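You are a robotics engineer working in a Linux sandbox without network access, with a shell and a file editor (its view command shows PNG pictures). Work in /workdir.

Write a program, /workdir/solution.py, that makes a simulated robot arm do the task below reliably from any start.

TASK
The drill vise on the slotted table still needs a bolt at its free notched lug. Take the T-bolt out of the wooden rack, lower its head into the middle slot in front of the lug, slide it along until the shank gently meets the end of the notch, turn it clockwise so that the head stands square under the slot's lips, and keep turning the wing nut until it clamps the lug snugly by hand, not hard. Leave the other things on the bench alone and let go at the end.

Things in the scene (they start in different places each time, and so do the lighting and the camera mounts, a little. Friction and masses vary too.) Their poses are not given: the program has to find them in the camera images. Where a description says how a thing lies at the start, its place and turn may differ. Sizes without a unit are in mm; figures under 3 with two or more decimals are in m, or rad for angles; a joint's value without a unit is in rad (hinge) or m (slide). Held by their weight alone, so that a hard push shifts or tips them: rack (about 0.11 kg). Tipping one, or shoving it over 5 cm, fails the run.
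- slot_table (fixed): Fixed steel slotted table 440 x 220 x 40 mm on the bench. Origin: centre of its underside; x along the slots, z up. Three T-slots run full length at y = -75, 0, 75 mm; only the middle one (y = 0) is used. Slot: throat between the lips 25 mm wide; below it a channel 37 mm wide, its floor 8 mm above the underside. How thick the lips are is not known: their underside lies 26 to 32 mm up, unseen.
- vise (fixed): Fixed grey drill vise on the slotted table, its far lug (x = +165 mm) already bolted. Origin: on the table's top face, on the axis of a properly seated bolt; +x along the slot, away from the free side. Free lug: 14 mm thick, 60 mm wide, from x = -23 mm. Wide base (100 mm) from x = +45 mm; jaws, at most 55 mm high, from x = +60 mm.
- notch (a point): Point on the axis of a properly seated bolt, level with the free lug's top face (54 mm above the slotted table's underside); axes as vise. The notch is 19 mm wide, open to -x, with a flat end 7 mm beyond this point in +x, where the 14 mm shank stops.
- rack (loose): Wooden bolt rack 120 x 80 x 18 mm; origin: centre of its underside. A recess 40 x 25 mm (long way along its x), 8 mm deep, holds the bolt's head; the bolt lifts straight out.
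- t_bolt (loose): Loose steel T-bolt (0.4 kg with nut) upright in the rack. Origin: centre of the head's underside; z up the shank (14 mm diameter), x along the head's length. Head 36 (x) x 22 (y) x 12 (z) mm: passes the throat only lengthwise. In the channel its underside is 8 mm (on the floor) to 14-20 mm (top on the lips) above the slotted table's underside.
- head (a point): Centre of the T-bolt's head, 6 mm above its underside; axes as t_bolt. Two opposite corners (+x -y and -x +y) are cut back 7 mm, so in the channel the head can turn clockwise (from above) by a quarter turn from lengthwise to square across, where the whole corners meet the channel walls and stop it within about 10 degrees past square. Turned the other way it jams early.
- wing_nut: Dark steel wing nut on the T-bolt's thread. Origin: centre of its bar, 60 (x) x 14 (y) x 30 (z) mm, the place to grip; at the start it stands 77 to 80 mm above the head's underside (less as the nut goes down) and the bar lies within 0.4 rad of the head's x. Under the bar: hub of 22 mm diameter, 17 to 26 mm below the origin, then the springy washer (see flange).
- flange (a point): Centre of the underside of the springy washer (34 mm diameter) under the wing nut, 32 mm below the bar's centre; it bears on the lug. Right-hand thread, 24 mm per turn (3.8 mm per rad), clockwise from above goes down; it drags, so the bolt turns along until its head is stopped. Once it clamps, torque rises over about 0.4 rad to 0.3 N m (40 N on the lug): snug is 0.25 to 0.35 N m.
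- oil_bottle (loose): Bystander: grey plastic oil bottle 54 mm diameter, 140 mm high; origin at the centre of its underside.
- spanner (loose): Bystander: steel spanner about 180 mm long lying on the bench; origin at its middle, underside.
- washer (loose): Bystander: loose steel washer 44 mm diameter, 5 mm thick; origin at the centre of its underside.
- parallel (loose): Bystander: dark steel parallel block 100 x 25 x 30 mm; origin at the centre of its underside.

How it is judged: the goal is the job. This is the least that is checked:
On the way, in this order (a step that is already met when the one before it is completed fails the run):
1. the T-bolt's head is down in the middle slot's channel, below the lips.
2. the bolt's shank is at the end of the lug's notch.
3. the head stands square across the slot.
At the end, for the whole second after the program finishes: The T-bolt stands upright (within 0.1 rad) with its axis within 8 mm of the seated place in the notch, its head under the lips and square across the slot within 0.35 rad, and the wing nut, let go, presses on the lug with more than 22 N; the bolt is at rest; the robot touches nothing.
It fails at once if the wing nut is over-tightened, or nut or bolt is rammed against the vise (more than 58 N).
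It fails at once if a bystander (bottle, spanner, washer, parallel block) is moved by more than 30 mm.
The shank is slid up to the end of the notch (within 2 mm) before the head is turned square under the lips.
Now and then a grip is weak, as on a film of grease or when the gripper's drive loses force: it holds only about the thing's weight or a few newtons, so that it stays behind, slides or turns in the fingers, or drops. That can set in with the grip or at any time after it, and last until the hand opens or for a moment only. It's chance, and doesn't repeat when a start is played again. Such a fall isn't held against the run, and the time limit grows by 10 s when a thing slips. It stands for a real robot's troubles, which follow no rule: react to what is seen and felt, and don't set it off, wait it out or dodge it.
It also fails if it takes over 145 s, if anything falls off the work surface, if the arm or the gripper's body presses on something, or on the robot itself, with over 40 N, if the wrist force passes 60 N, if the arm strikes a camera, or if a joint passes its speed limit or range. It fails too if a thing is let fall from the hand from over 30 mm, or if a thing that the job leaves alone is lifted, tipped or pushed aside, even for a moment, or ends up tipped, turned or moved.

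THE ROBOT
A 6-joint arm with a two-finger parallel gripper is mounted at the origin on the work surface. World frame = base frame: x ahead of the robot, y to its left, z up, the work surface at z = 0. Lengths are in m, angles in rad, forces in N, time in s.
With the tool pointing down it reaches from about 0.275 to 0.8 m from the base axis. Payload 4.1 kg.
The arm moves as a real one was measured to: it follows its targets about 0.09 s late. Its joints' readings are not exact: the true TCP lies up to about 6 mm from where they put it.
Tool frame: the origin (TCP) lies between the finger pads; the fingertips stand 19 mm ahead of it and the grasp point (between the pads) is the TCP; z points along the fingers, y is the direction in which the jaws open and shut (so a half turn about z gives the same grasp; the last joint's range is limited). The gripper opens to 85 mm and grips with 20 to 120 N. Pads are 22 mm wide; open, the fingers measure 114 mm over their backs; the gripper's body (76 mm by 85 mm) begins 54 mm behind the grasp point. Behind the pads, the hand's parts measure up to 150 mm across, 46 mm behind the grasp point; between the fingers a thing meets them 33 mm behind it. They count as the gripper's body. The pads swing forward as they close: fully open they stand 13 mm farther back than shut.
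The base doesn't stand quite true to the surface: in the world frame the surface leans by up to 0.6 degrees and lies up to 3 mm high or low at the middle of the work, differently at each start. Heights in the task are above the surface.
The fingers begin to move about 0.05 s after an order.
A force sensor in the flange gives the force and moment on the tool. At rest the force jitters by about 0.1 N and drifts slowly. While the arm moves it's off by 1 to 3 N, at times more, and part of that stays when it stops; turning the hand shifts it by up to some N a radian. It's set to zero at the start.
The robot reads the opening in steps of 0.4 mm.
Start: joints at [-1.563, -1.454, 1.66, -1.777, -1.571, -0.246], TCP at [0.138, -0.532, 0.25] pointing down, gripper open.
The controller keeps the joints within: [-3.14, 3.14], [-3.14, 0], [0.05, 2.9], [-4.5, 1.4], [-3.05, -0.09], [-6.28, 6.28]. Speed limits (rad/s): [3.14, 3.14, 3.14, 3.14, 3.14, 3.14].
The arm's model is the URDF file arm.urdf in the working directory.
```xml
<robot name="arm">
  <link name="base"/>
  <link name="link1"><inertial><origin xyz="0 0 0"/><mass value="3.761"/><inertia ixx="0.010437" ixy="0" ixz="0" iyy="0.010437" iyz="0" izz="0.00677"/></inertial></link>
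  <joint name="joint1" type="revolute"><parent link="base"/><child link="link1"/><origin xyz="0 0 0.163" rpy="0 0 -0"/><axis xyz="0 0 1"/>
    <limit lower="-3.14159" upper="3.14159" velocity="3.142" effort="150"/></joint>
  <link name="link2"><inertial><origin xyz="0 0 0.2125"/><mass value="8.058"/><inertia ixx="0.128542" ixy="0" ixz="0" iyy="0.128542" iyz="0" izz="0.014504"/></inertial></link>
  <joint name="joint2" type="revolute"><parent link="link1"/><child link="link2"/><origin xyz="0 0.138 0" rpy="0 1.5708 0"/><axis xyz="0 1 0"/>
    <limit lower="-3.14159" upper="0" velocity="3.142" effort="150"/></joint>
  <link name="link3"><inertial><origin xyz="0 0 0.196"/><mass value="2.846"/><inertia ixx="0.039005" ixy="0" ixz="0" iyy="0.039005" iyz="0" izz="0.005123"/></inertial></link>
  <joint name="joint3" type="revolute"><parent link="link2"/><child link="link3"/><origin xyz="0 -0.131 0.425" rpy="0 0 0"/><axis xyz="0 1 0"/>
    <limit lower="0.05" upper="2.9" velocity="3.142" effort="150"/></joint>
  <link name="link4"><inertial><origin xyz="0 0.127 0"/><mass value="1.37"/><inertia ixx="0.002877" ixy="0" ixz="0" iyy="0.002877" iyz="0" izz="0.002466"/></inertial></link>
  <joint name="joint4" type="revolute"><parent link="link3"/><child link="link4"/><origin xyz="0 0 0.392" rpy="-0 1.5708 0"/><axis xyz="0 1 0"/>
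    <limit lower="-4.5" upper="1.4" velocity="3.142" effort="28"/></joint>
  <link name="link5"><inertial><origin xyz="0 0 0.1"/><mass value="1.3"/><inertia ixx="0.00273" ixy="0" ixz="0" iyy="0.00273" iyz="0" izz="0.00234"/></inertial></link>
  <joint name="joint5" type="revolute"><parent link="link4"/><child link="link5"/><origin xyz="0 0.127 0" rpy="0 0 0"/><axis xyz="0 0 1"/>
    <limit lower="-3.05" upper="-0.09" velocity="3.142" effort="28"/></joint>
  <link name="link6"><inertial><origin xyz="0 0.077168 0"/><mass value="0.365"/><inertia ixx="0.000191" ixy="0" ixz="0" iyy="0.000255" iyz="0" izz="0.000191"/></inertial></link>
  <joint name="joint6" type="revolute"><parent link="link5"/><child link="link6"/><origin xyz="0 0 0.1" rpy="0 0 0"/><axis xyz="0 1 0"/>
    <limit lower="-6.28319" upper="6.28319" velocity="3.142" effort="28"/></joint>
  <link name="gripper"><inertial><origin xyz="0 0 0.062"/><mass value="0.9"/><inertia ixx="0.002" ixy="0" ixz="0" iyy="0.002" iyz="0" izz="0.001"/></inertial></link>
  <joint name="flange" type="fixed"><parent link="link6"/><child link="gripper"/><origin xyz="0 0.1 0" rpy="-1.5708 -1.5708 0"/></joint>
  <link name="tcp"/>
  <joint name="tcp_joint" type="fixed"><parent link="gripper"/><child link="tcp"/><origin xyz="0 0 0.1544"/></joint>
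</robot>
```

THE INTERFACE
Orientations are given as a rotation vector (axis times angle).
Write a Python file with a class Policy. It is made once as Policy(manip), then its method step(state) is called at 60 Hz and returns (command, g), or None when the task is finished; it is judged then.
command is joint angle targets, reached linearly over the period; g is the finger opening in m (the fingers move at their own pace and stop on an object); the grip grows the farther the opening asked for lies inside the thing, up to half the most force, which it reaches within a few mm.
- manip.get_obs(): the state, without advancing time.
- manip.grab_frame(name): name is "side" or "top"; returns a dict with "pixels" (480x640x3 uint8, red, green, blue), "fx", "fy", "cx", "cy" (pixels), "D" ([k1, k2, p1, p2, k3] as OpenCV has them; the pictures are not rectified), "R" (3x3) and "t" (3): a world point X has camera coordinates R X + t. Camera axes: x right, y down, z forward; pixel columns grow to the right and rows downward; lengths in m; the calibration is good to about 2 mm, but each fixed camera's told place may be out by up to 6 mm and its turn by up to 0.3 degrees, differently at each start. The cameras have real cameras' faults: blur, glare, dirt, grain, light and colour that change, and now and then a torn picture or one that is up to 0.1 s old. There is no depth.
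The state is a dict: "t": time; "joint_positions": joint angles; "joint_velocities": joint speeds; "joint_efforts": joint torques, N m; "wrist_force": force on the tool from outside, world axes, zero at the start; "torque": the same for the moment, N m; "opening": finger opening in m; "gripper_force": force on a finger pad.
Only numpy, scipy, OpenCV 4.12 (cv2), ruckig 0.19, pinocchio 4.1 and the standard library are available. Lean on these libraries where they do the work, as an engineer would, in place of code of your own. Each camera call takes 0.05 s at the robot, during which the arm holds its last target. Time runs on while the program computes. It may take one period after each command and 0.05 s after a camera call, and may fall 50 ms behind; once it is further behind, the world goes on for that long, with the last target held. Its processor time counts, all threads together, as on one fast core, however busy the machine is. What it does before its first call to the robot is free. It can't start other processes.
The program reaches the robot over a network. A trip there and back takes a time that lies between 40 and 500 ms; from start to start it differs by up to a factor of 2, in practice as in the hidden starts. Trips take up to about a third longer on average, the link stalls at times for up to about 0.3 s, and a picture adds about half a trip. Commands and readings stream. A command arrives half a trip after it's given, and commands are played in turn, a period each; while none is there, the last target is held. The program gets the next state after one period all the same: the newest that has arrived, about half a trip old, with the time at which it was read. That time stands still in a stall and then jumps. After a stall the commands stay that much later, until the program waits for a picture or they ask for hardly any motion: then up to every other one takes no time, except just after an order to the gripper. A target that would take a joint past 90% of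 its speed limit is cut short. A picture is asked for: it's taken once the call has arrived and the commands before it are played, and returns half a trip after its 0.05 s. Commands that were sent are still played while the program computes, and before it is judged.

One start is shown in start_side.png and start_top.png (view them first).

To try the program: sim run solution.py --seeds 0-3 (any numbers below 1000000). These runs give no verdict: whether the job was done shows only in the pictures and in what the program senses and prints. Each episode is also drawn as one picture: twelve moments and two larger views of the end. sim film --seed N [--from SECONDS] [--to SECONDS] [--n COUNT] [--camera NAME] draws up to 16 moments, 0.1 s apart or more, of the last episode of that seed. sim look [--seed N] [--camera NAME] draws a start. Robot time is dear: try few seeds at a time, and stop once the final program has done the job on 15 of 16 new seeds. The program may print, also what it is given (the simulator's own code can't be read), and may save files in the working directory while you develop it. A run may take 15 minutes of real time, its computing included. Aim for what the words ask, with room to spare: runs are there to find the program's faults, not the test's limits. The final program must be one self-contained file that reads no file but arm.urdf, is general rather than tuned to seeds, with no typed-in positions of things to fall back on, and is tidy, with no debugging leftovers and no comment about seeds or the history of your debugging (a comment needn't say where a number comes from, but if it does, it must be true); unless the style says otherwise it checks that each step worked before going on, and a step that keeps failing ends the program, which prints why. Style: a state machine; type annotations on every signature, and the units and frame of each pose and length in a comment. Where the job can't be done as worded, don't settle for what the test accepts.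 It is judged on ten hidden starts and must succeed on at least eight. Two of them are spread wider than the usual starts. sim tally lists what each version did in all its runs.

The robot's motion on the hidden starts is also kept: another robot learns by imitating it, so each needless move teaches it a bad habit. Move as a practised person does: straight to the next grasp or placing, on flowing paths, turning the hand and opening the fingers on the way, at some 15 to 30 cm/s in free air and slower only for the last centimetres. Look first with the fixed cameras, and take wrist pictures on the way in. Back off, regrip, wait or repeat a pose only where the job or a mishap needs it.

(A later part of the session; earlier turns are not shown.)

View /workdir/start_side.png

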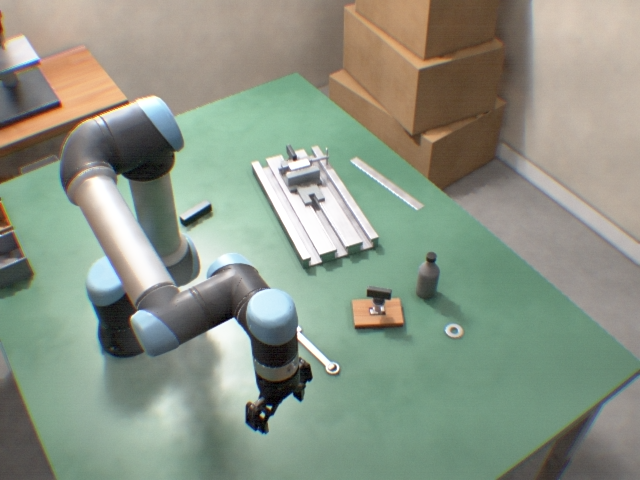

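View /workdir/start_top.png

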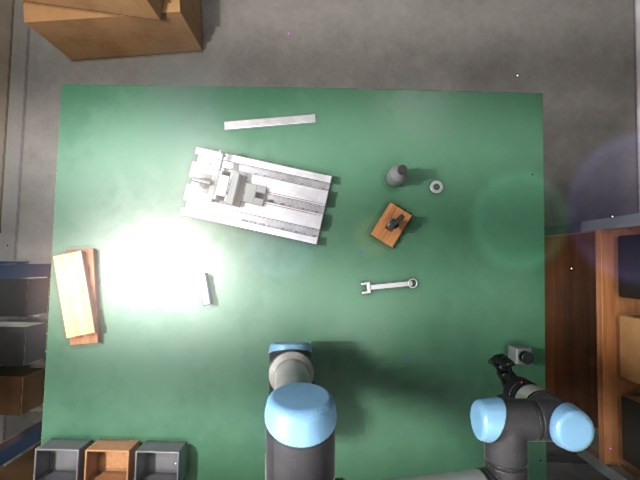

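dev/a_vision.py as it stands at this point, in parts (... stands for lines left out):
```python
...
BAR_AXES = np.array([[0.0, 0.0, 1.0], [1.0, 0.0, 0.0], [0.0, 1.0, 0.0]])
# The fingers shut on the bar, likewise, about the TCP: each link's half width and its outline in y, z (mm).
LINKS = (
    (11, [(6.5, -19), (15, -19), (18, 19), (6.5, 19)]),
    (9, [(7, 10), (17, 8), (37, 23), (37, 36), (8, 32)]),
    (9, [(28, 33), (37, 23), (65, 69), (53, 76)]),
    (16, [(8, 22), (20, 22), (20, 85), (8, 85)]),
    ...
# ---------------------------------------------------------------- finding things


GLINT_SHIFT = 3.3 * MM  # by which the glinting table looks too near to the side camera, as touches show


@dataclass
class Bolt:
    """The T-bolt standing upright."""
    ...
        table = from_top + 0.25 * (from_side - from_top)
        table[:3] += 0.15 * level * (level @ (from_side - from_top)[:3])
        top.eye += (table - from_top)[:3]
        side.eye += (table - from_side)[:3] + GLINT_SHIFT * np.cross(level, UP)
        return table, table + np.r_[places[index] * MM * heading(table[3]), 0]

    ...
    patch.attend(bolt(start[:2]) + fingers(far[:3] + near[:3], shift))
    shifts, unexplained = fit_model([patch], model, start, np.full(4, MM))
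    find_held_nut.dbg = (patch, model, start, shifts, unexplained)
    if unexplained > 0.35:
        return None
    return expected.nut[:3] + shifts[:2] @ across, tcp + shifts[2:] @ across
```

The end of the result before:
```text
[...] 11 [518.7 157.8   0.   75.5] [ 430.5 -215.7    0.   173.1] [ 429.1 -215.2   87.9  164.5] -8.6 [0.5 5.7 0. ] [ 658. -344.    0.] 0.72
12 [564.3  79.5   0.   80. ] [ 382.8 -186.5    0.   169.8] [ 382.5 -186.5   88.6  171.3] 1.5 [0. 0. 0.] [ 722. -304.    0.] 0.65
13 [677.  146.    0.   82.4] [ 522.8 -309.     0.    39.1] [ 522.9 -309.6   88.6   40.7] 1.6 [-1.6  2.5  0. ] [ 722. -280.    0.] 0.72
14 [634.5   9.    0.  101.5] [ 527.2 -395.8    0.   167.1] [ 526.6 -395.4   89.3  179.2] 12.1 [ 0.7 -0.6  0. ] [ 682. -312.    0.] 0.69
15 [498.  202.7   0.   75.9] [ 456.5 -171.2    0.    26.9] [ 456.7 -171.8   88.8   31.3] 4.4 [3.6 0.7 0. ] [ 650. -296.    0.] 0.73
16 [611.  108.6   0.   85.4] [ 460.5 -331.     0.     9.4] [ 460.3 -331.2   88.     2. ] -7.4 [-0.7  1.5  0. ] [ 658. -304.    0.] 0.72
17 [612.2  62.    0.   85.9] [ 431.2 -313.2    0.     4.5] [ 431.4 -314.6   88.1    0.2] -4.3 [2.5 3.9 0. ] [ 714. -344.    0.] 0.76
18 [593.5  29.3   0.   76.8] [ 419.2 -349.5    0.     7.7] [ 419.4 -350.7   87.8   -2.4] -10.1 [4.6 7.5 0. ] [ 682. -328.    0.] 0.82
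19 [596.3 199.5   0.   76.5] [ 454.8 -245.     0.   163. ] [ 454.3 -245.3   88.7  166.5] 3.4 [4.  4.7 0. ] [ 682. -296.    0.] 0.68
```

```bash
cd /workdir; cat > dev/tune.py <<'E'
from ev import *
D=load([0,1,3,4,5,6,8,10,11])
G=dict(p0=15,p1=18,pw=11,f0=17,f0z=8,f1=37,f1z=23,fw=9,c1=65,c1z=69,c2=28,c2z=33,c3=53,cw=9,s0=8,s1=20,sz=22,sw=16,hub=22,wt=-26,wd=34,hd=0,pz=-19)
def setg(g):
    L=((g['pw'],[(6.5,g['pz']),(g['p0'],g['pz']),(g['p1'],19),(6.5,19)]),(g['fw'],[(7,10),(g['f0'],g['f0z']),(g['f1'],g['f1z']),(g['f1'],36),(8,32)]),
       (g['cw'],[(g['c2'],g['c2z']),(g['f1'],g['f1z']),(g['c1'],g['c1z']),(g['c3'],76)]),(g['sw'],[(g['s0'],g['sz']),(g['s1'],g['sz']),(g['s1'],85),(g['s0'],85)]),A.LINKS[4])
    F=[[Prism(np.array(o,float)[::side]*[side,1]*MM,-h*MM,h*MM,black=True) for h,o in L] for side in(1,-1)]
    for a,b in zip(sum(A.FINGERS,[]),sum(F,[])): a.__dict__.update(b.__dict__)
    A.HUB.__dict__.update(disc(g['hub'],g['wt'],-15).__dict__); A.WASHER.__dict__.update(disc(g['wd'],-32,g['wt']).__dict__)
    return L
for it in range(3):
    P=[]; orig=A.find_held_nut
    def spy(*a):
        r=orig(*a); A.find_held_nut.dbg=A.find_held_nut.dbg; P.append(A.find_held_nut.dbg); return r
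    A.find_held_nut=spy; report(D); A.find_held_nut=orig
    def cost(g):
        setg(g); return np.mean([np.log(p.explain(m(v))) for p,m,_,v,_ in P])
    c=cost(G)
    for k in G:
        if k in('hd','pz'): continue
        for st in(2,-2,1,-1):
            while (c2:=cost({**G,k:G[k]+st}))<c-.002: c=c2; G[k]+=st
    print(c,G,setg(G))
report(D,1)
E
OMP_NUM_THREADS=1 python dev/tune.py
```

View /workdir/dev/z1.png

```text
mean [-1.3 -4.7 -0.9  0.3  2.7 -2.5] std [1.3 6.2 3.4 0.8 2.8 1.6] un 0.1306
-2.238144545809035 {'p0': 13, 'p1': 16, 'pw': 7, 'f0': 15, 'f0z': 10, 'f1': 37, 'f1z': 23, 'fw': 7, 'c1': 64, 'c1z': 67, 'c2': 28, 'c2z': 33, 'c3': 53, 'cw': 10, 's0': 8, 's1': 18, 'sz': 26, 'sw': 16, 'hub': 28, 'wt': -26, 'wd': 34, 'hd': 0, 'pz': -19} ((7, [(6.5, -19), (13, -19), (16, 19), (6.5, 19)]), (7, [(7, 10), (15, 10), (37, 23), (37, 36), (8, 32)]), (10, [(28, 33), (37, 23), (64, 67), (53, 76)]), (16, [(8, 26), (18, 26), (18, 85), (8, 85)]), (12, [(0, 75), (60, 65), (60, 78), (40, 100), (0, 100)]))
mean [-0.7 -4.4 -0.4  0.9  2.8 -2.8] std [1.6 6.3 2.9 0.9 2.9 1.9] un 0.1221
-2.27259573119977 {'p0': 17, 'p1': 16, 'pw': 5, 'f0': 15, 'f0z': 10, 'f1': 37, 'f1z': 23, 'fw': 7, 'c1': 63, 'c1z': 67, 'c2': 28, 'c2z': 33, 'c3': 53, 'cw': 10, 's0': 8, 's1': 18, 'sz': 28, 'sw': 16, 'hub': 28, 'wt': -26, 'wd': 34, 'hd': 0, 'pz': -19} ((5, [(6.5, -19), (17, -19), (16, 19), (6.5, 19)]), (7, [(7, 10), (15, 10), (37, 23), (37, 36), (8, 32)]), (10, [(28, 33), (37, 23), (63, 67), (53, 76)]), (16, [(8, 28), (18, 28), (18, 85), (8, 85)]), (12, [(0, 75), (60, 65), (60, 78), (40, 100), (0, 100)]))
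mean [-0.6 -4.5 -0.4  0.7  2.5 -2.7] std [1.9 6.6 2.6 0.8 2.8 1.7] un 0.1198
-2.2738535335491346 {'p0': 18, 'p1': 18, 'pw': 5, 'f0': 15, 'f0z': 10, 'f1': 37, 'f1z': 23, 'fw': 7, 'c1': 63, 'c1z': 67, 'c2': 28, 'c2z': 33, 'c3': 53, 'cw': 10, 's0': 8, 's1': 18, 'sz': 30, 'sw': 16, 'hub': 28, 'wt': -26, 'wd': 34, 'hd': 0, 'pz': -19} ((5, [(6.5, -19), (18, -19), (18, 19), (6.5, 19)]), (7, [(7, 10), (15, 10), (37, 23), (37, 36), (8, 32)]), (10, [(28, 33), (37, 23), (63, 67), (53, 76)]), (16, [(8, 30), (18, 30), (18, 85), (8, 85)]), (12, [(0, 75), (60, 65), (60, 78), (40, 100), (0, 100)]))
grip rel(u,v) | hover nut along,left | hover tcp along,left
0 [  3.9 -11.7  -6.5   0.3  -2.1  -0.5] [ 5.9 21.3] d=2.5
1 [-1.5  0.1  0.4  1.5  1.3 -4.2] [10.1 17.9] d=0.7
3 [-2.  -1.9 -1.   0.7  5.7 -5.3] [13.3  5.2] d=3.0
4 [-0.6 -4.   2.   1.5 -0.3  0.2] [10.2 29.7] d=10.4
5 [-2.2 -3.9  0.4  0.1  6.1 -2.6] [ 8.5 11.7] d=5.8
6 [-1.4  0.1 -1.1  0.5  3.4 -2.5] [ 7. 13.] d=0.7
8 [-2.3  2.8  1.3 -1.3  2.2 -4. ] [6.6 6. ] d=3.9
10 [-0.5  1.4 -1.3  0.8  0.5 -2.4] [ 6.5 12.3] d=5.7
11 [  1.6 -13.6   2.5   0.3   5.3  -2.2] [ 5.1 23.6] d=7.2
mean [-0.5 -3.4 -0.4  0.5  2.4 -2.6] std [1.9 5.4 2.5 0.8 2.7 1.6] un 0.1187
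```

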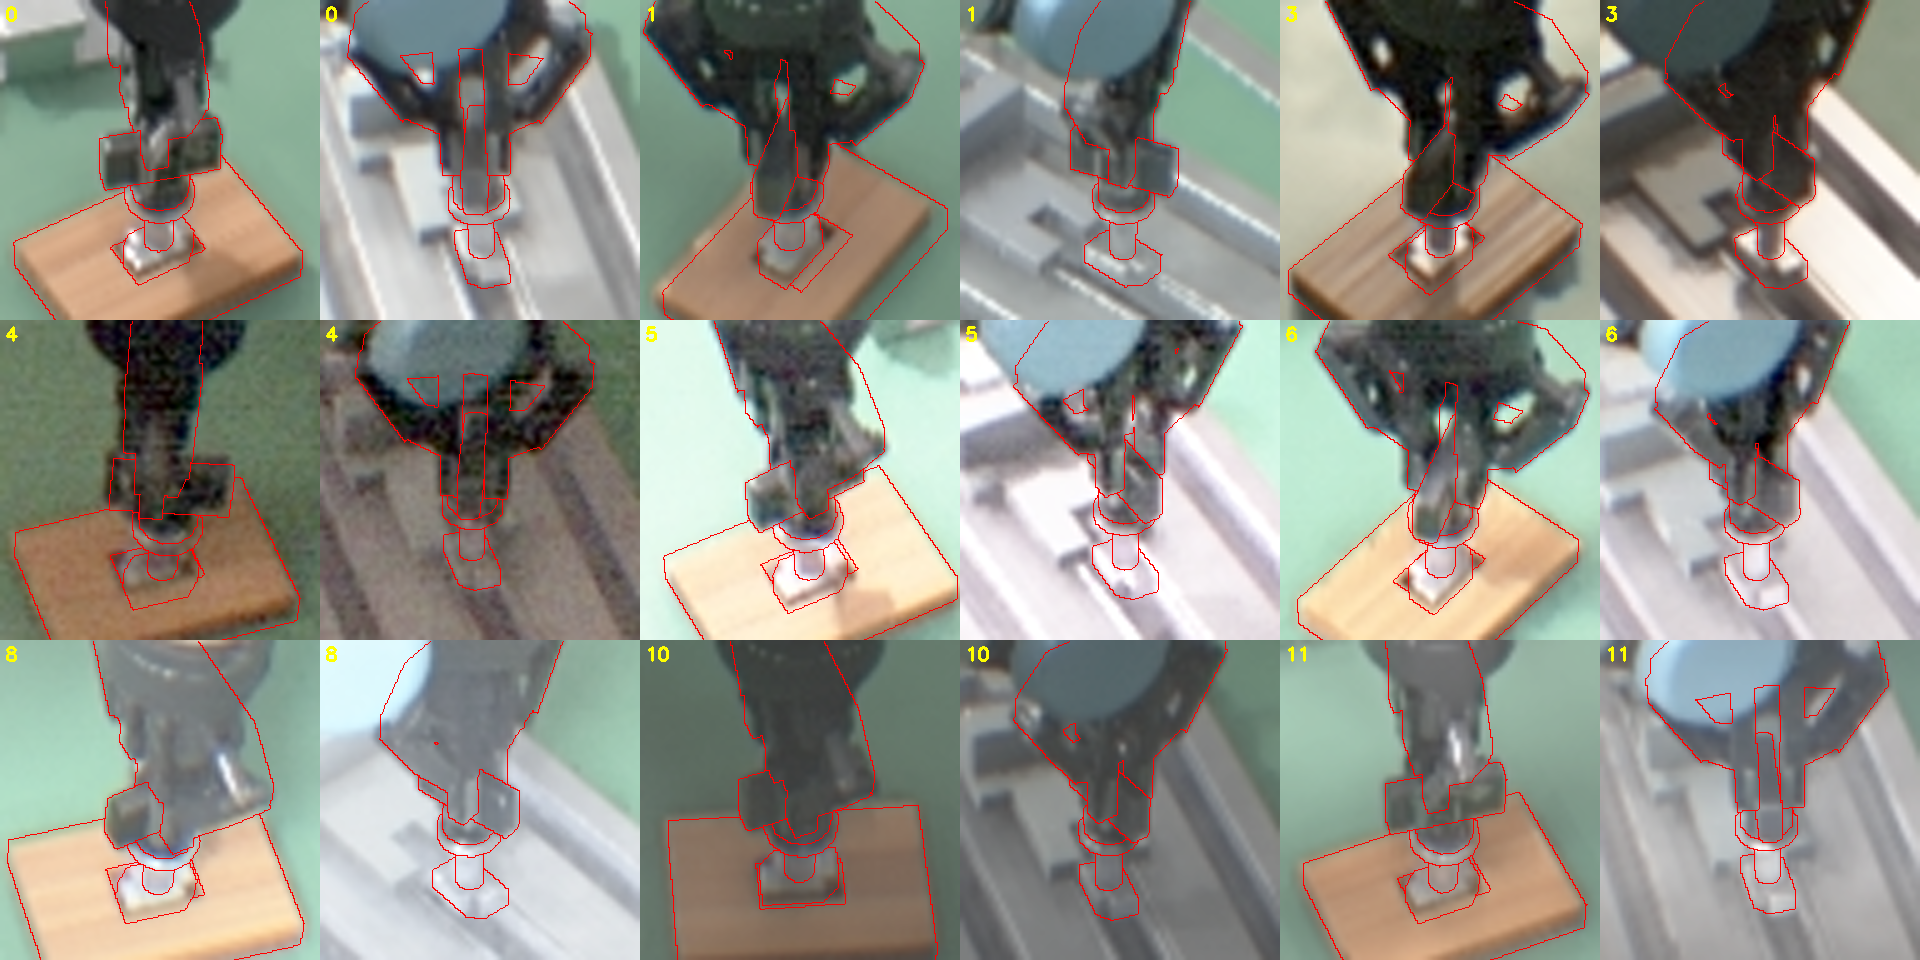

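```bash
cd /workdir; python - <<'E'
s=open('dev/a_vision.py').read()
s=s.replace(" + GLINT_SHIFT * np.cross(level, UP)","").replace("GLINT_SHIFT = 3.3 * MM  # by which the glinting table looks too near to the side camera, as touches show\n\n\n","")
s=s.replace("HUB = disc(22, -26, -15)","HUB = disc(26, -26, -15)  # with its shadow on the washer").replace("(9, [(7, 10), (17, 8), (37, 23)","(8, [(7, 10), (16, 9), (37, 23)").replace("(65, 69)","(64, 68)").replace("unexplained > 0.35","unexplained > 0.45").replace("(15, -19), (18, 19)","(15, -19), (17, 19)")
open('dev/a_vision.py','w').write(s)

s=open('dev/b_control.py').read()
a=s.index("class Belief:"); b=s.index("class ThroatSearch:")
s=s[:a]+'''class Belief:
    """Kalman filter for where the held nut is.

    State, m: robot frame less scene frame near the hand (x, y, z), then the nut's
    offset from the TCP along the bar, across it and upward.
    """

    def __init__(self) -> None:
        self.mean = np.zeros(6)
        self.cov = np.diag(np.square([4 * MM, 4 * MM, 2.5 * MM, 0, 0, 0]))

    @staticmethod
    def mapping(yaw: float) -> Array:
        """From the state to the nut in the scene frame less the TCP in the robot frame."""
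        return np.column_stack([-np.eye(3), heading(yaw), heading(yaw + math.pi / 2), UP])

    def nut(self, hand: Array) -> Array:
        """The nut's position (scene frame, m) with the hand there."""
        return hand[:3] + self.mapping(hand[3]) @ self.mean

    def hand(self, nut: Array, yaw: float) -> Array:
        """The hand, pointing down, that puts the nut there (scene frame, m)."""
        return np.r_[nut - self.mapping(yaw) @ self.mean, yaw, 0.0, 0.0]

    def spread(self, yaw: float, direction: Array) -> float:
        """Standard deviation of the nut's position in a direction, m."""
        row = direction @ self.mapping(yaw)
        return math.sqrt(row @ self.cov @ row)

    def update(self, row: Array, surprise: float, sigma: float) -> None:
        """Take in that `row` times the state was `surprise` more than thought, within `sigma` (m)."""
        gain = self.cov @ row / (row @ self.cov @ row + sigma ** 2)
        self.mean = self.mean + gain * surprise
        self.cov = self.cov - np.outer(gain, row @ self.cov)

    def observe(self, hand: Array, direction: Array, nut: Array, sigma: float) -> None:
        """With the hand there, the nut was level with `nut` (scene frame, m) in this direction."""
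        self.update(direction @ self.mapping(hand[3]), direction @ (nut - self.nut(hand)), sigma)

    def touch(self, hand: Array, direction: Array, nut: Array, sigma: float) -> None:
        """Like observe(), for a contact: it is believed however far off it comes."""
        self.loosen(np.r_[direction, 0, 0, 0] * (direction @ (nut - self.nut(hand))))
        self.observe(hand, direction, nut, sigma)

    def loosen(self, change: Array) -> None:
        """Allow for a change of the state (m) like this one, either way; or for each of several."""
        changes = np.atleast_2d(change)
        self.cov = self.cov + changes.T @ changes

    def let_go(self) -> None:
        """Forget the last grip, and expect the next as it is aimed."""
        self.mean[3:] = 0, 0, -GRIP_RISE
        self.cov[3:] = self.cov[:, 3:] = 0


'''+s[b:]
s=s.replace('''# A "hand" is [x, y, z, yaw, lean] in the robot frame: the TCP, the tool's x, and a turn about the jaws' axis.''','''GRIP_RISE = 11 * MM  # TCP above the bar's centre: keeps the fingertips off the hub

# A "hand" is [x, y, z, yaw, roll, lean] in the robot frame: the TCP, the yaw of the tool's x, the slope of
# the jaws' axis and a turn about that axis. With no roll and no lean it points down.''').replace("GRIP_RISE = 11 * MM  # TCP above the bar's centre: keeps the fingertips off the hub\nENTRY","ENTRY")
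s=s.replace('from_euler("ZY", hand[3:])','from_euler("ZXY", hand[3:])')
s=s.replace('''        axes = frame.rotation @ HAND_DOWN
        yaw = math.atan2(-axes[0, 1], axes[1, 1])
''','''        yaw, roll, lean = Rotation.from_matrix(frame.rotation @ HAND_DOWN).as_euler("ZXY")
''').replace("yaw, -math.asin(axes[2, 0])]","yaw, roll, lean]").replace("        knots.insert(4, knots[3] + 0.1 * self.data.oMi[6].rotation[:, 1] * 0)\n","")
a=s.index("class State(enum")
s=s[:a]+open('dev/policy.txt').read() if False else s[:a]
open('dev/b_control.py','w').write(s)
E
cat > dev/b_policy.py <<'E'
class State(enum.Enum):
    SURVEY = enum.auto()
    REACH = enum.auto()
    GRIP = enum.auto()
    CARRY = enum.auto()
    INSERT = enum.auto()
    SLIDE = enum.auto()
    SQUARE = enum.auto()
    TIGHTEN = enum.auto()
    RELEASE = enum.auto()
    REGRIP = enum.auto()
    LOCATE = enum.auto()
    ERECT = enum.auto()
    DONE = enum.auto()


Steps = Generator[None, None, Any]  # yields once for each period

OPEN = 48 * MM  # finger opening about the bar
SHUT = 5 * MM  # well inside the bar, for a firm grip
ENTRY = -55 * MM  # along the slot from the seat: where the head goes in, clear of the lug
HOVER = 12 * MM  # head above the table before it goes in
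RIDE = 3.5 * MM  # head above the channel's floor: under the thickest lips, with the flange over the lug
HEAD_DEPTH = 82 * MM  # of the held bolt's head below the TCP
GLINT_SHIFT = 3.3 * MM  # by which the glinting table looks too near to the side camera, as touches show
SIDE_STIFFNESS = 5500.0  # N/m, sideways at the held bolt's head
GRIP_STIFFNESS = 55000.0  # N/m, along the held bolt
QUARTER = 1.62  # turn from lengthwise at which the channel's walls stop the head
SNUG = 0.33  # N m
CLAMP_RATE = 1.0  # N m per rad: the steepest that the torque rises
LEAN = 9.0  # N on the nut as it clamps: eases the thread, so that snug is well clamped however rough it is
MAX_VISITS = 5  # to any one state


class Policy:
    """State machine: each state's handler moves the hand a period at a time and returns the next state."""

    def __init__(self, manip: Any) -> None:
        self.manip = manip
        self.arm = Arm()
        self.surveyor = Surveyor()
        self.belief = Belief()
        self.state = State.SURVEY
        self.steps = self.run()
        self.readings: deque[Reading] = deque(maxlen=90)
        self.free_air: list[tuple[float, float]] = []  # yaw, and the moment about z read there with no load
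        self.joints = np.zeros(0)  # last target
        self.hand = np.zeros(6)  # last target
        self.opening = 85 * MM  # last order, m
        self.holding = False
        self.tare = np.zeros(6)  # load with the bolt hanging free
        self.sag = np.zeros(6)  # read hand less its target, likewise
        self.idle = np.zeros(3)  # moment about z with no load, N m: the factors of 1, cos(yaw) and sin(yaw)
        self.lengthwise = 0.0  # the hand's yaw with the head along the slot
        self.caught = 0.0  # the nut's height (scene frame, m) when the head came up against the lips
        self.scene: Scene
        self.bolt: Bolt  # where it last stood

    def step(self, state: dict[str, Any]) -> tuple[Array, float] | None:
        joints = np.array(state["joint_positions"])
        if not self.readings:
            self.joints, self.hand = joints, self.arm.hand(joints)
        self.readings.append(Reading(self.arm.hand(joints), np.r_[state["wrist_force"], state["torque"]],
                                     state["opening"], state["gripper_force"]))
        try:
            next(self.steps)
        except StopIteration:
            return None
        self.joints = self.arm.joints(self.hand, self.joints)
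        return self.joints, self.opening

    def run(self) -> Steps:
        handlers: dict[State, Callable[[], Steps]] = {
            State.SURVEY: self.survey, State.REACH: self.reach, State.GRIP: self.grip, State.CARRY: self.carry,
            State.INSERT: self.insert, State.SLIDE: self.slide, State.SQUARE: self.square,
            State.TIGHTEN: self.tighten, State.RELEASE: self.release,
            State.REGRIP: self.regrip, State.LOCATE: self.locate, State.ERECT: self.erect,
        }
        visits = dict.fromkeys(State, 0)
        while self.state is not State.DONE:
            visits[self.state] += 1
            try:
                if visits[self.state] > MAX_VISITS:
                    raise Failure("this step keeps failing")
                self.state = yield from handlers[self.state]()
            except Slip as slip:
                print(f"{self.state.name}: {slip}")
                self.holding = False
                self.state = State.REGRIP if self.state is State.TIGHTEN else State.LOCATE
            except Failure as failure:
                print(f"Giving up in {self.state.name}: {failure}")
                return

    # ------------------------------------------------------------ sensing

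    def recent(self, count: int) -> list[Reading]:
        return list(self.readings)[-count:]

    def load(self, count: int) -> Array:
        """Mean force and moment (robot frame) over the last readings, beyond the tare."""
        return np.mean([reading.load for reading in self.recent(count)], axis=0) - self.tare

    def side_force(self, count: int) -> Array:
        """Level force on the held bolt's foot (robot frame, N). The moments tell it best: they hardly drift."""
        moment = self.load(count)[3:]
        return np.array([-moment[1], moment[0], 0.0]) / (SENSOR_TO_TCP + HEAD_DEPTH)

    def torque(self) -> float:
        """Torque on the nut, N m, clockwise."""
        yaw = self.felt_hand(5)[3]
        off_axis = np.cross(self.belief.mean[3] * heading(yaw), self.side_force(5))[2]
        return self.load(5)[5] + self.tare[5] - self.idle @ [1, math.cos(yaw), math.sin(yaw)] - off_axis

    def felt_hand(self, count: int = 1) -> Array:
        """Where the hand was at the last readings, comparable with its targets."""
        return np.mean([reading.hand for reading in self.recent(count)], axis=0) - self.sag

    def stiffness(self) -> float:
        """Vertical stiffness of the arm, N/m: it falls with the reach."""
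        return 4700.0 / float(self.hand[:2] @ self.hand[:2])

    def take_tare(self) -> Steps:
        """Note the load and the arm's sag, with the hand at rest and free."""
        yield from self.wait(7 * PERIOD)
        self.tare = np.mean([reading.load for reading in self.recent(6)], axis=0)
        self.sag = self.readings[-1].hand - self.hand

    def look(self, name: str) -> View:
        view = View(self.manip.grab_frame(name))
        view.eye = self.scene.views[name].eye.copy()
        return view

    def sight_held_nut(self, in_rack: bool) -> None:
        """Correct the belief from a side picture of the bolt in the fingers, if it can be made out."""
        view, scene = self.look("side"), self.scene
        expected = Bolt(np.r_[self.belief.nut(self.hand), self.hand[3]], self.bolt.twist)
        level, upward = view.across(expected.nut[:3])
        view.eye += scene.side_at_rack if in_rack else GLINT_SHIFT * np.cross(level, UP)
        seen = find_held_nut(view, None if in_rack else scene.views["side"], expected,
                             self.hand[:3] - self.belief.mean[:3], scene.rack if in_rack else None)
        if seen is None:
            return
        nut, tcp = seen
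        if in_rack:
            offset = np.r_[0, 0, 0, level @ rot_z(self.hand[3])]
            self.belief.update(offset, level @ (nut - tcp) - offset @ self.belief.mean, 1.8 * MM)
        elif upward @ (nut - expected.nut[:3]) < -7 * MM:
            print("The bolt has slid down in the fingers")
            self.belief.loosen(np.array([0, 0, 0, 0, 0, 15 * MM]))
        self.belief.observe(self.hand, level, nut, 0.8 * MM)
        self.belief.observe(self.hand, upward, nut, 1.3 * MM)

    # ------------------------------------------------------------ moving

    def tick(self) -> Steps:
        """Let a period pass, and watch the grip."""
        yield
        if not self.holding:
            return
        recent = self.recent(4)
        if all(reading.opening < 9 * MM for reading in recent):
            raise Slip("the bolt has left the fingers")
        in_slot = self.state in (State.SLIDE, State.SQUARE, State.TIGHTEN)  # elsewhere, opening would drop it
        if in_slot and all(reading.pad_force < 15 or reading.opening > 16.5 * MM for reading in recent):
            raise Slip("the fingers have lost their force")

    def wait(self, seconds: float) -> Steps:
        for _ in range(round(seconds / PERIOD)):
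            yield from self.tick()

    def travel(self, *legs: Leg) -> Steps:
        """Follow a path. In free air, note how the moment's zero depends on the yaw."""
        for self.hand in flowing_path(self.hand, legs):
            yield from self.tick()
            reading = self.readings[-1]
            if self.state in (State.REACH, State.CARRY) and np.abs(reading.load[3:5]).max() < 0.4:
                self.free_air.append((reading.hand[3], reading.load[5]))

    def catch_up(self) -> Steps:
        """Wait until the readings show the hand at its target and still."""
        for _ in range(90):
            yield from self.tick()
            hands = np.array([reading.hand for reading in self.recent(6)])
            if np.abs(hands[-1] - self.hand)[:3].max() < 2 * MM and np.ptp(hands[:, :3], axis=0).max() < 0.08 * MM:
                return

    def close_fingers(self, width: float) -> Steps:
        """Close on a thing this wide (m), slowly for the last of the way."""
        while self.opening > width - 9 * MM:
            self.opening -= (0.12 if self.opening > width + 20 * MM else 0.05) * PERIOD
            yield from self.tick()
        yield from self.wait(0.1)

    def probe(self, direction: Array, clear: float, end: float, lead: float, speed: float,
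              touched: Callable[[], bool]) -> Steps:
        """Move in a direction (robot frame) until `touched`, or for `end` m; returns whether it touched.

        The way is known to be free for `clear` m. Beyond that the target runs at most `lead` m
        ahead of the readings, which bounds the force however late they come.
        """
        origin = direction @ self.hand[:3]
        follower = Follower(speed, 0.3)
        while not touched():
            reached = direction @ self.felt_hand()[:3] - origin
            if reached >= end:
                return False
            self.hand[:3] += direction * follower.step(max(clear, reached + lead) + origin - direction @ self.hand[:3])
            if self.state in (State.INSERT, State.SLIDE):
                self.ease_off_walls()
            yield from self.tick()
        return True

    def lower(self, height: float, doubt: float, speed: float) -> Steps:
        """Go down until something is felt with the TCP within `doubt` of `height` (robot frame, m)."""
        above = self.hand[2] - height
        return (yield from self.probe(-UP, above - doubt, above + doubt, 25.0 / self.stiffness(), speed, self.pressed))

    def pressed(self) -> bool:
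        """Whether the hand bears on something below, rather than rubs on a wall."""
        return bool(self.load(4)[2] > 3.0 + np.linalg.norm(self.side_force(4)))

    def ease_off_walls(self) -> None:
        """Step aside from a wall of the slot or the notch that the bolt rubs on."""
        left = heading(self.scene.seat[3] + math.pi / 2)
        force = self.side_force(3) @ left
        if abs(force) > 0.5 + 0.5 * abs(self.load(3)[2]):
            free = left @ self.felt_hand(3)[:3] + force / SIDE_STIFFNESS + math.copysign(0.7 * MM, force)
            self.hand[:3] += left * np.clip(0.2 * (free - left @ self.hand[:3]), -0.2 * MM, 0.2 * MM)

    def turn_about_bolt(self, turn: float, height: float) -> None:
        """Aim at this turn from lengthwise with the nut at this height (scene frame, m), yielding to side forces."""
        forward = heading(self.scene.seat[3])
        left = np.cross(UP, forward)
        seated = self.scene.seat[:3] - 0.4 * MM * forward + height * UP
        felt, force = self.felt_hand(3), self.side_force(3)
        turned, bend = self.lengthwise - felt[3], force / SIDE_STIFFNESS
        self.belief.loosen(np.diag([0.04, 0.04, 0, 0.02, 0.02, 0]) * MM)
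        press = abs(self.load(3)[2])
        if press < 4.0 or np.linalg.norm(force) > 0.5 * press:  # pressing bends the arm sideways too
            if turned > 1.3 or abs(force @ left) > 0.4 + 0.3 * abs(force @ forward):
                # The play: of the shank in the notch, then of the head in the channel.
                play = min(2.5 * MM, 18.5 * MM * (1 - math.sin(min(turned + 0.22, math.pi / 2))))
                self.belief.observe(felt, left, seated - bend - math.copysign(play, force @ left) * left, 1.2 * MM)
            if force @ forward < -0.6 - 0.7 * abs(force @ left):
                self.belief.observe(felt, forward, seated + 0.4 * MM * forward - bend, 1.2 * MM)
        target = self.belief.hand(seated, self.lengthwise - turn)
        self.hand[:3] += np.clip((target - self.hand)[:3] * [0.4, 0.4, 1.0], -0.3 * MM, 0.3 * MM)
        self.hand[3] = target[3]

    def nut_at(self, along: float, head_height: float) -> Array:
        """The nut (scene frame, m) with the bolt `along` the slot from the seat and its head's underside that high."""
        seat = self.scene.seat
        return seat[:3] + along * heading(seat[3]) + (head_height + nut_height(self.bolt.twist)) * UP

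    def entry_yaw(self) -> float:
        """The hand's yaw that lays the head along the slot and leaves the last joint room for a whole turn."""
        seat = self.scene.seat
        return nearest_half_turn(seat[3] + self.bolt.twist, math.atan2(seat[1], seat[0]) + 0.1 + math.pi / 2)

    def way_across(self, goal: Array) -> list[Leg]:
        """Legs that take the held bolt up and across to above the hand `goal`, past the vise and the bottle."""
        start, seat = self.hand, self.scene.seat
        line = np.linspace(start, goal, 40)
        vise = seat[:2] + np.outer([0.07, 0.12, 0.17], heading(seat[3])[:2])
        over_vise = np.linalg.norm(line[:, None, :2] - vise, axis=-1).min() < 0.085
        line[:, 2] = max(start[2] + 0.02, goal[2] + (0.07 if over_vise else 0.015))
        away = line[:, :2] - self.scene.bottle[:2]
        nearest = int(np.argmin(np.linalg.norm(away, axis=1)))
        gap = float(np.linalg.norm(away[nearest]))
        detour = []
        if gap < 0.08 and 0 < nearest < len(line) - 1:
            line[nearest, :2] += away[nearest] * (0.1 - gap) / gap
            detour = [Leg(line[nearest], blend=0.04)]
        return [Leg(line[0], speed=0.15, blend=0.025), *detour, Leg(line[-1], blend=0.01 if over_vise else 0.03)]

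    # ------------------------------------------------------------ the job

    def survey(self) -> Steps:
        """Find everything with the fixed cameras."""
        try:
            top, side = (View(self.manip.grab_frame(name)) for name in ("top", "side"))
            self.scene = self.surveyor.survey(top, side, lambda eye, point: self.arm.hides(self.joints, eye, point))
        except Failure as failure:
            print(f"SURVEY: {failure}")
            yield from self.tick()
            return State.SURVEY
        self.bolt = self.scene.bolt
        return State.REACH

    def reach(self) -> Steps:
        """Bring the open fingers down about the bar."""
        self.belief.let_go()
        yaw = nearest_half_turn(self.bolt.nut[3], (self.hand[3] + self.entry_yaw()) / 2)
        grasp = self.belief.hand(self.bolt.nut[:3], yaw)
        self.opening = OPEN
        yield from self.travel(Leg(raised(grasp, 0.07), blend=0.03), Leg(grasp, speed=0.12))
        return State.GRIP

    def grip(self) -> Steps:
        """Close the fingers, and see where the bolt has ended up in them."""
        yield from self.close_fingers(14 * MM)
        self.belief.loosen(np.diag([0, 0, 0, 50, 0.6, 50]) * MM)
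        self.belief.observe(self.hand, heading(self.hand[3]), self.bolt.nut[:3], 1.0 * MM)
        self.belief.observe(self.hand, UP, self.bolt.nut[:3], 0.3 * MM)
        self.sight_held_nut(in_rack=True)
        yield from self.tick()
        reading = self.readings[-1]
        if not 11 * MM < reading.opening < 16.5 * MM:
            raise Slip("the fingers didn't close on the bar")
        if reading.pad_force < 15:
            print("GRIP: the fingers have no force")
            self.opening = 30 * MM
            yield from self.wait(0.4)
            self.belief.let_go()
            return State.GRIP
        self.holding = True
        return State.CARRY

    def carry(self) -> Steps:
        """Take the bolt to just above the slot, and check it there."""
        self.belief.loosen(np.diag([2.5, 2.5, 1.5, 0.5, 0, 0.3]) * MM)
        hover = self.belief.hand(self.nut_at(ENTRY, TABLE_TOP + HOVER), self.entry_yaw())
        yield from self.travel(*self.way_across(hover), Leg(hover, speed=0.1))
        self.sight_held_nut(in_rack=False)
        yield from self.take_tare()
        return State.INSERT

    def insert(self) -> Steps:
        """Lower the head through the throat to the channel's floor, feeling for the throat if it meets a lip."""
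        forward = heading(self.scene.seat[3])
        left = np.cross(UP, forward)
        on_lips, on_floor = self.nut_at(ENTRY, TABLE_TOP), self.nut_at(ENTRY, CHANNEL_FLOOR)
        entry = self.belief.hand(on_lips, self.hand[3])
        search = ThroatSearch(math.hypot(self.belief.spread(entry[3], left), 0.6 * MM))
        shift, turn = 0.0, 0.0
        for _ in range(12):
            height, doubt = self.belief.hand(on_lips, entry[3])[2], 2 * self.belief.spread(entry[3], UP) + 0.3 * MM
            above = np.r_[entry[:2] + shift * left[:2], height + doubt + 0.5 * MM, entry[3] + turn, 0, 0]
            yield from self.travel(Leg(np.r_[self.hand[:2], max(self.hand[2], above[2]), self.hand[3:]], speed=0.04,
                                       blend=0.3 * MM), Leg(above, speed=0.04))
            yield from self.catch_up() if self.pressed() else ()
            if not (yield from self.lower(height, doubt, 0.02)):
                break
            yield from self.catch_up()
            if not self.pressed():  # it has slid off the lip's edge into the throat
                break
            load = self.load(6)
            lever = (load[3:] @ forward - (SENSOR_TO_TCP + HEAD_DEPTH + 7 * MM) * load[:3] @ left) / load[2]
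            print("lip", np.round([shift*1e3, turn, load[2], lever*1e3, (self.felt_hand()[2] - height)*1e3],2))
            self.belief.touch(self.felt_hand(), UP, on_lips - load[2] / GRIP_STIFFNESS * UP, 0.2 * MM)
            search.landed(shift, turn, lever)
            shift, turn = search.best()
        else:
            raise Failure("the head won't pass the slot's throat")
        height, doubt = self.belief.hand(on_floor, entry[3])[2], 2 * self.belief.spread(entry[3], UP) + 0.3 * MM
        if not ((yield from self.lower(height, doubt, 0.025)) or (yield from self.lower(height - 0.012, 0.012, 0.01))):
            raise Slip("the head didn't meet the channel's floor")
        felt = self.felt_hand()
        print("floor z, left", ((self.belief.nut(felt) - on_floor) @ np.c_[UP,left]*1e3).round(1))
        if felt[2] - height > doubt + 8 * MM:
            raise Slip("the head stopped short of the channel's floor")
        self.belief.touch(felt, UP, on_floor, 0.2 * MM)
        self.belief.touch(felt, left, on_floor, 0.8 * MM)
        self.lengthwise = self.hand[3]
        return State.SLIDE

    def slide(self) -> Steps:
        """Lift the head off the floor and slide along until the shank meets the end of the notch."""
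        forward = heading(self.scene.seat[3])
        left = np.cross(UP, forward)
        seated = self.nut_at(0.0, CHANNEL_FLOOR + RIDE)
        doubt = 2 * self.belief.spread(self.hand[3], forward) + 1 * MM
        distance = forward @ (seated - self.belief.nut(self.hand))
        yield from self.travel(Leg(self.belief.hand(seated - distance * forward, self.hand[3]), speed=0.03))

        def stopped() -> bool:
            """Whether it is held back by more than the friction of a wall or of the floor."""
            force = self.side_force(2)
            return bool(-force @ forward > 1.5 + abs(force @ left) + max(self.load(4)[2], 0.0))

        if not (yield from self.probe(forward, distance - doubt, distance + doubt + 8 * MM, 1.7 * MM, 0.05, stopped)):
            raise Slip("the shank didn't meet the end of the notch")
        felt, touching = self.felt_hand(2), seated - self.side_force(2) / SIDE_STIFFNESS
        print("end", np.round([(self.belief.nut(felt) - touching) @ forward, doubt, (self.belief.nut(felt) - touching) @ left, self.belief.mean[3]],4)*1e3)
        if forward @ (touching - self.belief.nut(felt)) > doubt + 8 * MM:
            raise Slip("the bolt stopped short of the notch's end")
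        self.belief.touch(felt, forward, touching, 0.4 * MM)
        self.belief.touch(felt, left, touching, 1.5 * MM)
        return State.SQUARE

    def square(self) -> Steps:
        """Turn the head across the slot, drawing it up on the way until the lips are felt to hold it."""
        self.idle = fit_idle_moment(self.free_air)
        self.belief.loosen(np.r_[heading(self.hand[3]), 1, 0, 0] * 1.0 * MM)  # only turning shows where the axis is
        turning, rising = Follower(0.9, 2.0), Follower(0.005, 0.1)
        height = start = self.belief.nut(self.hand)[2]
        lowest, highest = (lips - 12 * MM + nut_height(self.bolt.twist) for lips in (26 * MM, 32 * MM))
        while True:
            felt = self.felt_hand(2)
            turned, reached = self.lengthwise - felt[3], self.belief.nut(felt)[2]
            self.dbg = (turned, self.torque(), self.load(5)[2], *self.side_force(5)[:2])
            pull = -self.load(3)[2]
            if reached > start + 1 * MM and pull > 4.0 + np.linalg.norm(self.side_force(3)):
                break
            if reached > highest + 3 * MM:
                raise Slip("the lips didn't hold the head down")
            ordered = self.lengthwise - self.hand[3]
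            if ordered > 0.6:
                height += rising.step(max(lowest - 0.5 * MM, reached + 22.0 / self.stiffness()) - height)
            self.turn_about_bolt(ordered + turning.step(1.4 - ordered), height)
            yield from self.tick()
        self.caught = reached - pull / GRIP_STIFFNESS
        print("lips", round((reached - lowest) * 1e3 + 26, 1), round(turned, 2))
        return State.TIGHTEN

    def tighten(self) -> Steps:
        """Finish the quarter turn, follow the nut down its thread, and stop when it is snug."""
        on_lug, slack = LUG_TOP + FLANGE_DROP, 0.6 * MM  # the head hangs this far under the lips
        lands = QUARTER + (self.caught - slack - on_lug) / PITCH  # turn at which the flange meets the lug

        def planned(turn: float) -> float:
            """The nut's height, scene frame, m. The washer takes up part of the thread's travel."""
            return np.interp(turn, [QUARTER, lands, lands + 0.15, lands + 0.65],
                             [self.caught - slack, on_lug, on_lug - 0.2 * MM, on_lug - 1.5 * MM])

        def lean(turn: float) -> float:
            return np.interp(turn, [lands - 0.05, lands + 0.25], [0.0, LEAN])

        turning, sink, steady = Follower(1.1, 2.0), 0.0, 0
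        while steady < 12:
            felt, torque, press = self.felt_hand(5), self.torque(), self.load(5)[2]
            turned, ordered = self.lengthwise - felt[3], self.lengthwise - self.hand[3]
            self.dbg = (turned, torque, press, *self.side_force(5)[:2])
            if ordered > lands + 1.5:
                raise Failure("the nut turns without clamping")
            # The target leads the readings by no more than the turn that would be left if it clamped now.
            ordered += turning.step(max(lands + 0.1, turned + (SNUG - torque) / CLAMP_RATE) - ordered)
            if turned > QUARTER and abs(press - lean(turned)) > 2.5:  # the nut isn't where the plan has it
                below_plan = planned(turned) - self.belief.nut(felt)[2] - press / GRIP_STIFFNESS
                sink = min(sink + 0.06 * (below_plan - sink), 3 * MM)
            give = 1 / self.stiffness() + 1 / GRIP_STIFFNESS
            self.turn_about_bolt(ordered, planned(ordered) - sink - lean(ordered) * give)
            steady = steady + 1 if torque > SNUG - 0.02 and turned > lands and ordered - turned < 0.03 else 0
            yield from self.tick()
        print("snug", np.round([turned, turned - lands, torque, press, sink*1e3],3), (self.belief.mean*1e3).round(1))
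        return State.RELEASE

    def release(self) -> Steps:
        """Let go and lift the hand clear."""
        self.holding = False
        self.opening = 36 * MM
        yield from self.wait(0.2)
        yield from self.travel(Leg(raised(self.hand, 0.08), speed=0.18))
        yield from self.catch_up()
        if self.readings[-1].opening < 30 * MM:
            raise Failure("the fingers didn't open")
        return State.DONE

    # ------------------------------------------------------------ mishaps

    def regrip(self) -> Steps:
        yield from self.wait(1.0)
        raise Failure("no recovery yet")

    locate = erect = regrip
E
python - <<'E'
s=open('/workdir/dev/b_control.py').read()
s=s.replace('''class Arm:
''','''def raised(hand: Array, rise: float) -> Array:
    """The hand `rise` m higher."""
    return hand + np.r_[rise * UP, 0, 0, 0]


class Arm:
''')
s=s.replace('''@dataclass
class Reading:''','''def fit_idle_moment(samples: Sequence[tuple[float, float]]) -> Array:
    """Factors of 1, cos(yaw) and sin(yaw) in the moment about z (N m) that is read with no load."""
    yaws, moments = np.array(samples).T
    terms = np.column_stack([np.ones_like(yaws), np.cos(yaws), np.sin(yaws)])
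    return np.linalg.solve(terms.T @ terms + 0.01 * np.eye(3), terms.T @ moments)


@dataclass
class Reading:''')
open('/workdir/dev/b_control.py','w').write(s)
E
sed -i 's|dev/b_control.py > solution.py|dev/b_control.py dev/b_policy.py > solution.py|' dev/go.sh
dev/go.sh 12-15; python dev/pt.py 12 13 14 15
```

View /workdir/dev/pt.png

```text
seed 12: ran (33.14 s, 0.65 s of it while the program computed)
  peaks : {'wrist_N': 21.78, 'joint_speed': 0.36}
    lip [ 0.    0.    8.66 -4.91  0.83]
    floor z, left [0.2 1.2]
    end [0.1 4.1 0.1 7.4]
    lips 30.6 1.4
    snug [4.824 0.468 0.323 8.465 0.   ] [  5.5  -4.8   1.5   7.3  -0.8 -11. ]
    REACH@0.0 GRIP@4.0 CARRY@5.7 INSERT@8.5 SLIDE@14.7 SQUARE@19.0 TIGHTEN@22.9 RELEASE@30.0 DONE@31.4
seed 13: ran (35.97 s, 0.6 s of it while the program computed)
  peaks : {'wrist_N': 21.82, 'joint_speed': 0.35}
    lip [ 0.    0.    3.81 -0.89  1.59]
    lip [ 2.   -0.03  8.4   8.16 -0.15]
    floor z, left [-0.  -1.9]
    end [-0.1  4.2  0.1 -2.4]
    lips 30.7 1.4
    snug [ 4.767  0.381  0.338 10.763 -0.048] [  2.8  -5.2   1.5  -0.8  -0.8 -11. ]
    REACH@0.0 GRIP@4.4 CARRY@6.1 INSERT@9.8 SLIDE@18.0 SQUARE@22.9 TIGHTEN@27.1 RELEASE@32.5 DONE@34.2
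seed 14: ran (38.21 s, 0.64 s of it while the program computed)
  peaks : {'wrist_N': 22.78, 'joint_speed': 0.35}
    floor z, left [-0.5 -0.1]
    end [-1.2  3.1  0.1  2.2]
    lips 31.4 1.4
    snug [5.419 0.65  0.339 8.896 0.23 ] [  3.7  -5.    0.1   3.2  -0.5 -11. ]
    REACH@0.0 GRIP@4.4 CARRY@6.1 INSERT@9.6 SLIDE@16.3 SQUARE@20.2 TIGHTEN@24.9 RELEASE@34.6 DONE@36.4
seed 15: ran (34.9 s, 0.61 s of it while the program computed)
  peaks : {'wrist_N': 20.15, 'joint_speed': 0.35}
    floor z, left [ 2.5 -0.1]
    end [2.9 4.5 0.1 1.1]
    lips 27.1 1.4
    snug [ 3.823  0.302  0.339  8.745 -0.353] [  5.3   0.2   3.    2.2  -0.5 -11. ]
    REACH@0.0 GRIP@4.4 CARRY@6.1 INSERT@9.4 SLIDE@16.2 SQUARE@22.3 TIGHTEN@25.4 RELEASE@31.5 DONE@33.2
4 run
film_41_12 film_41_13 film_41_14 film_41_15
```

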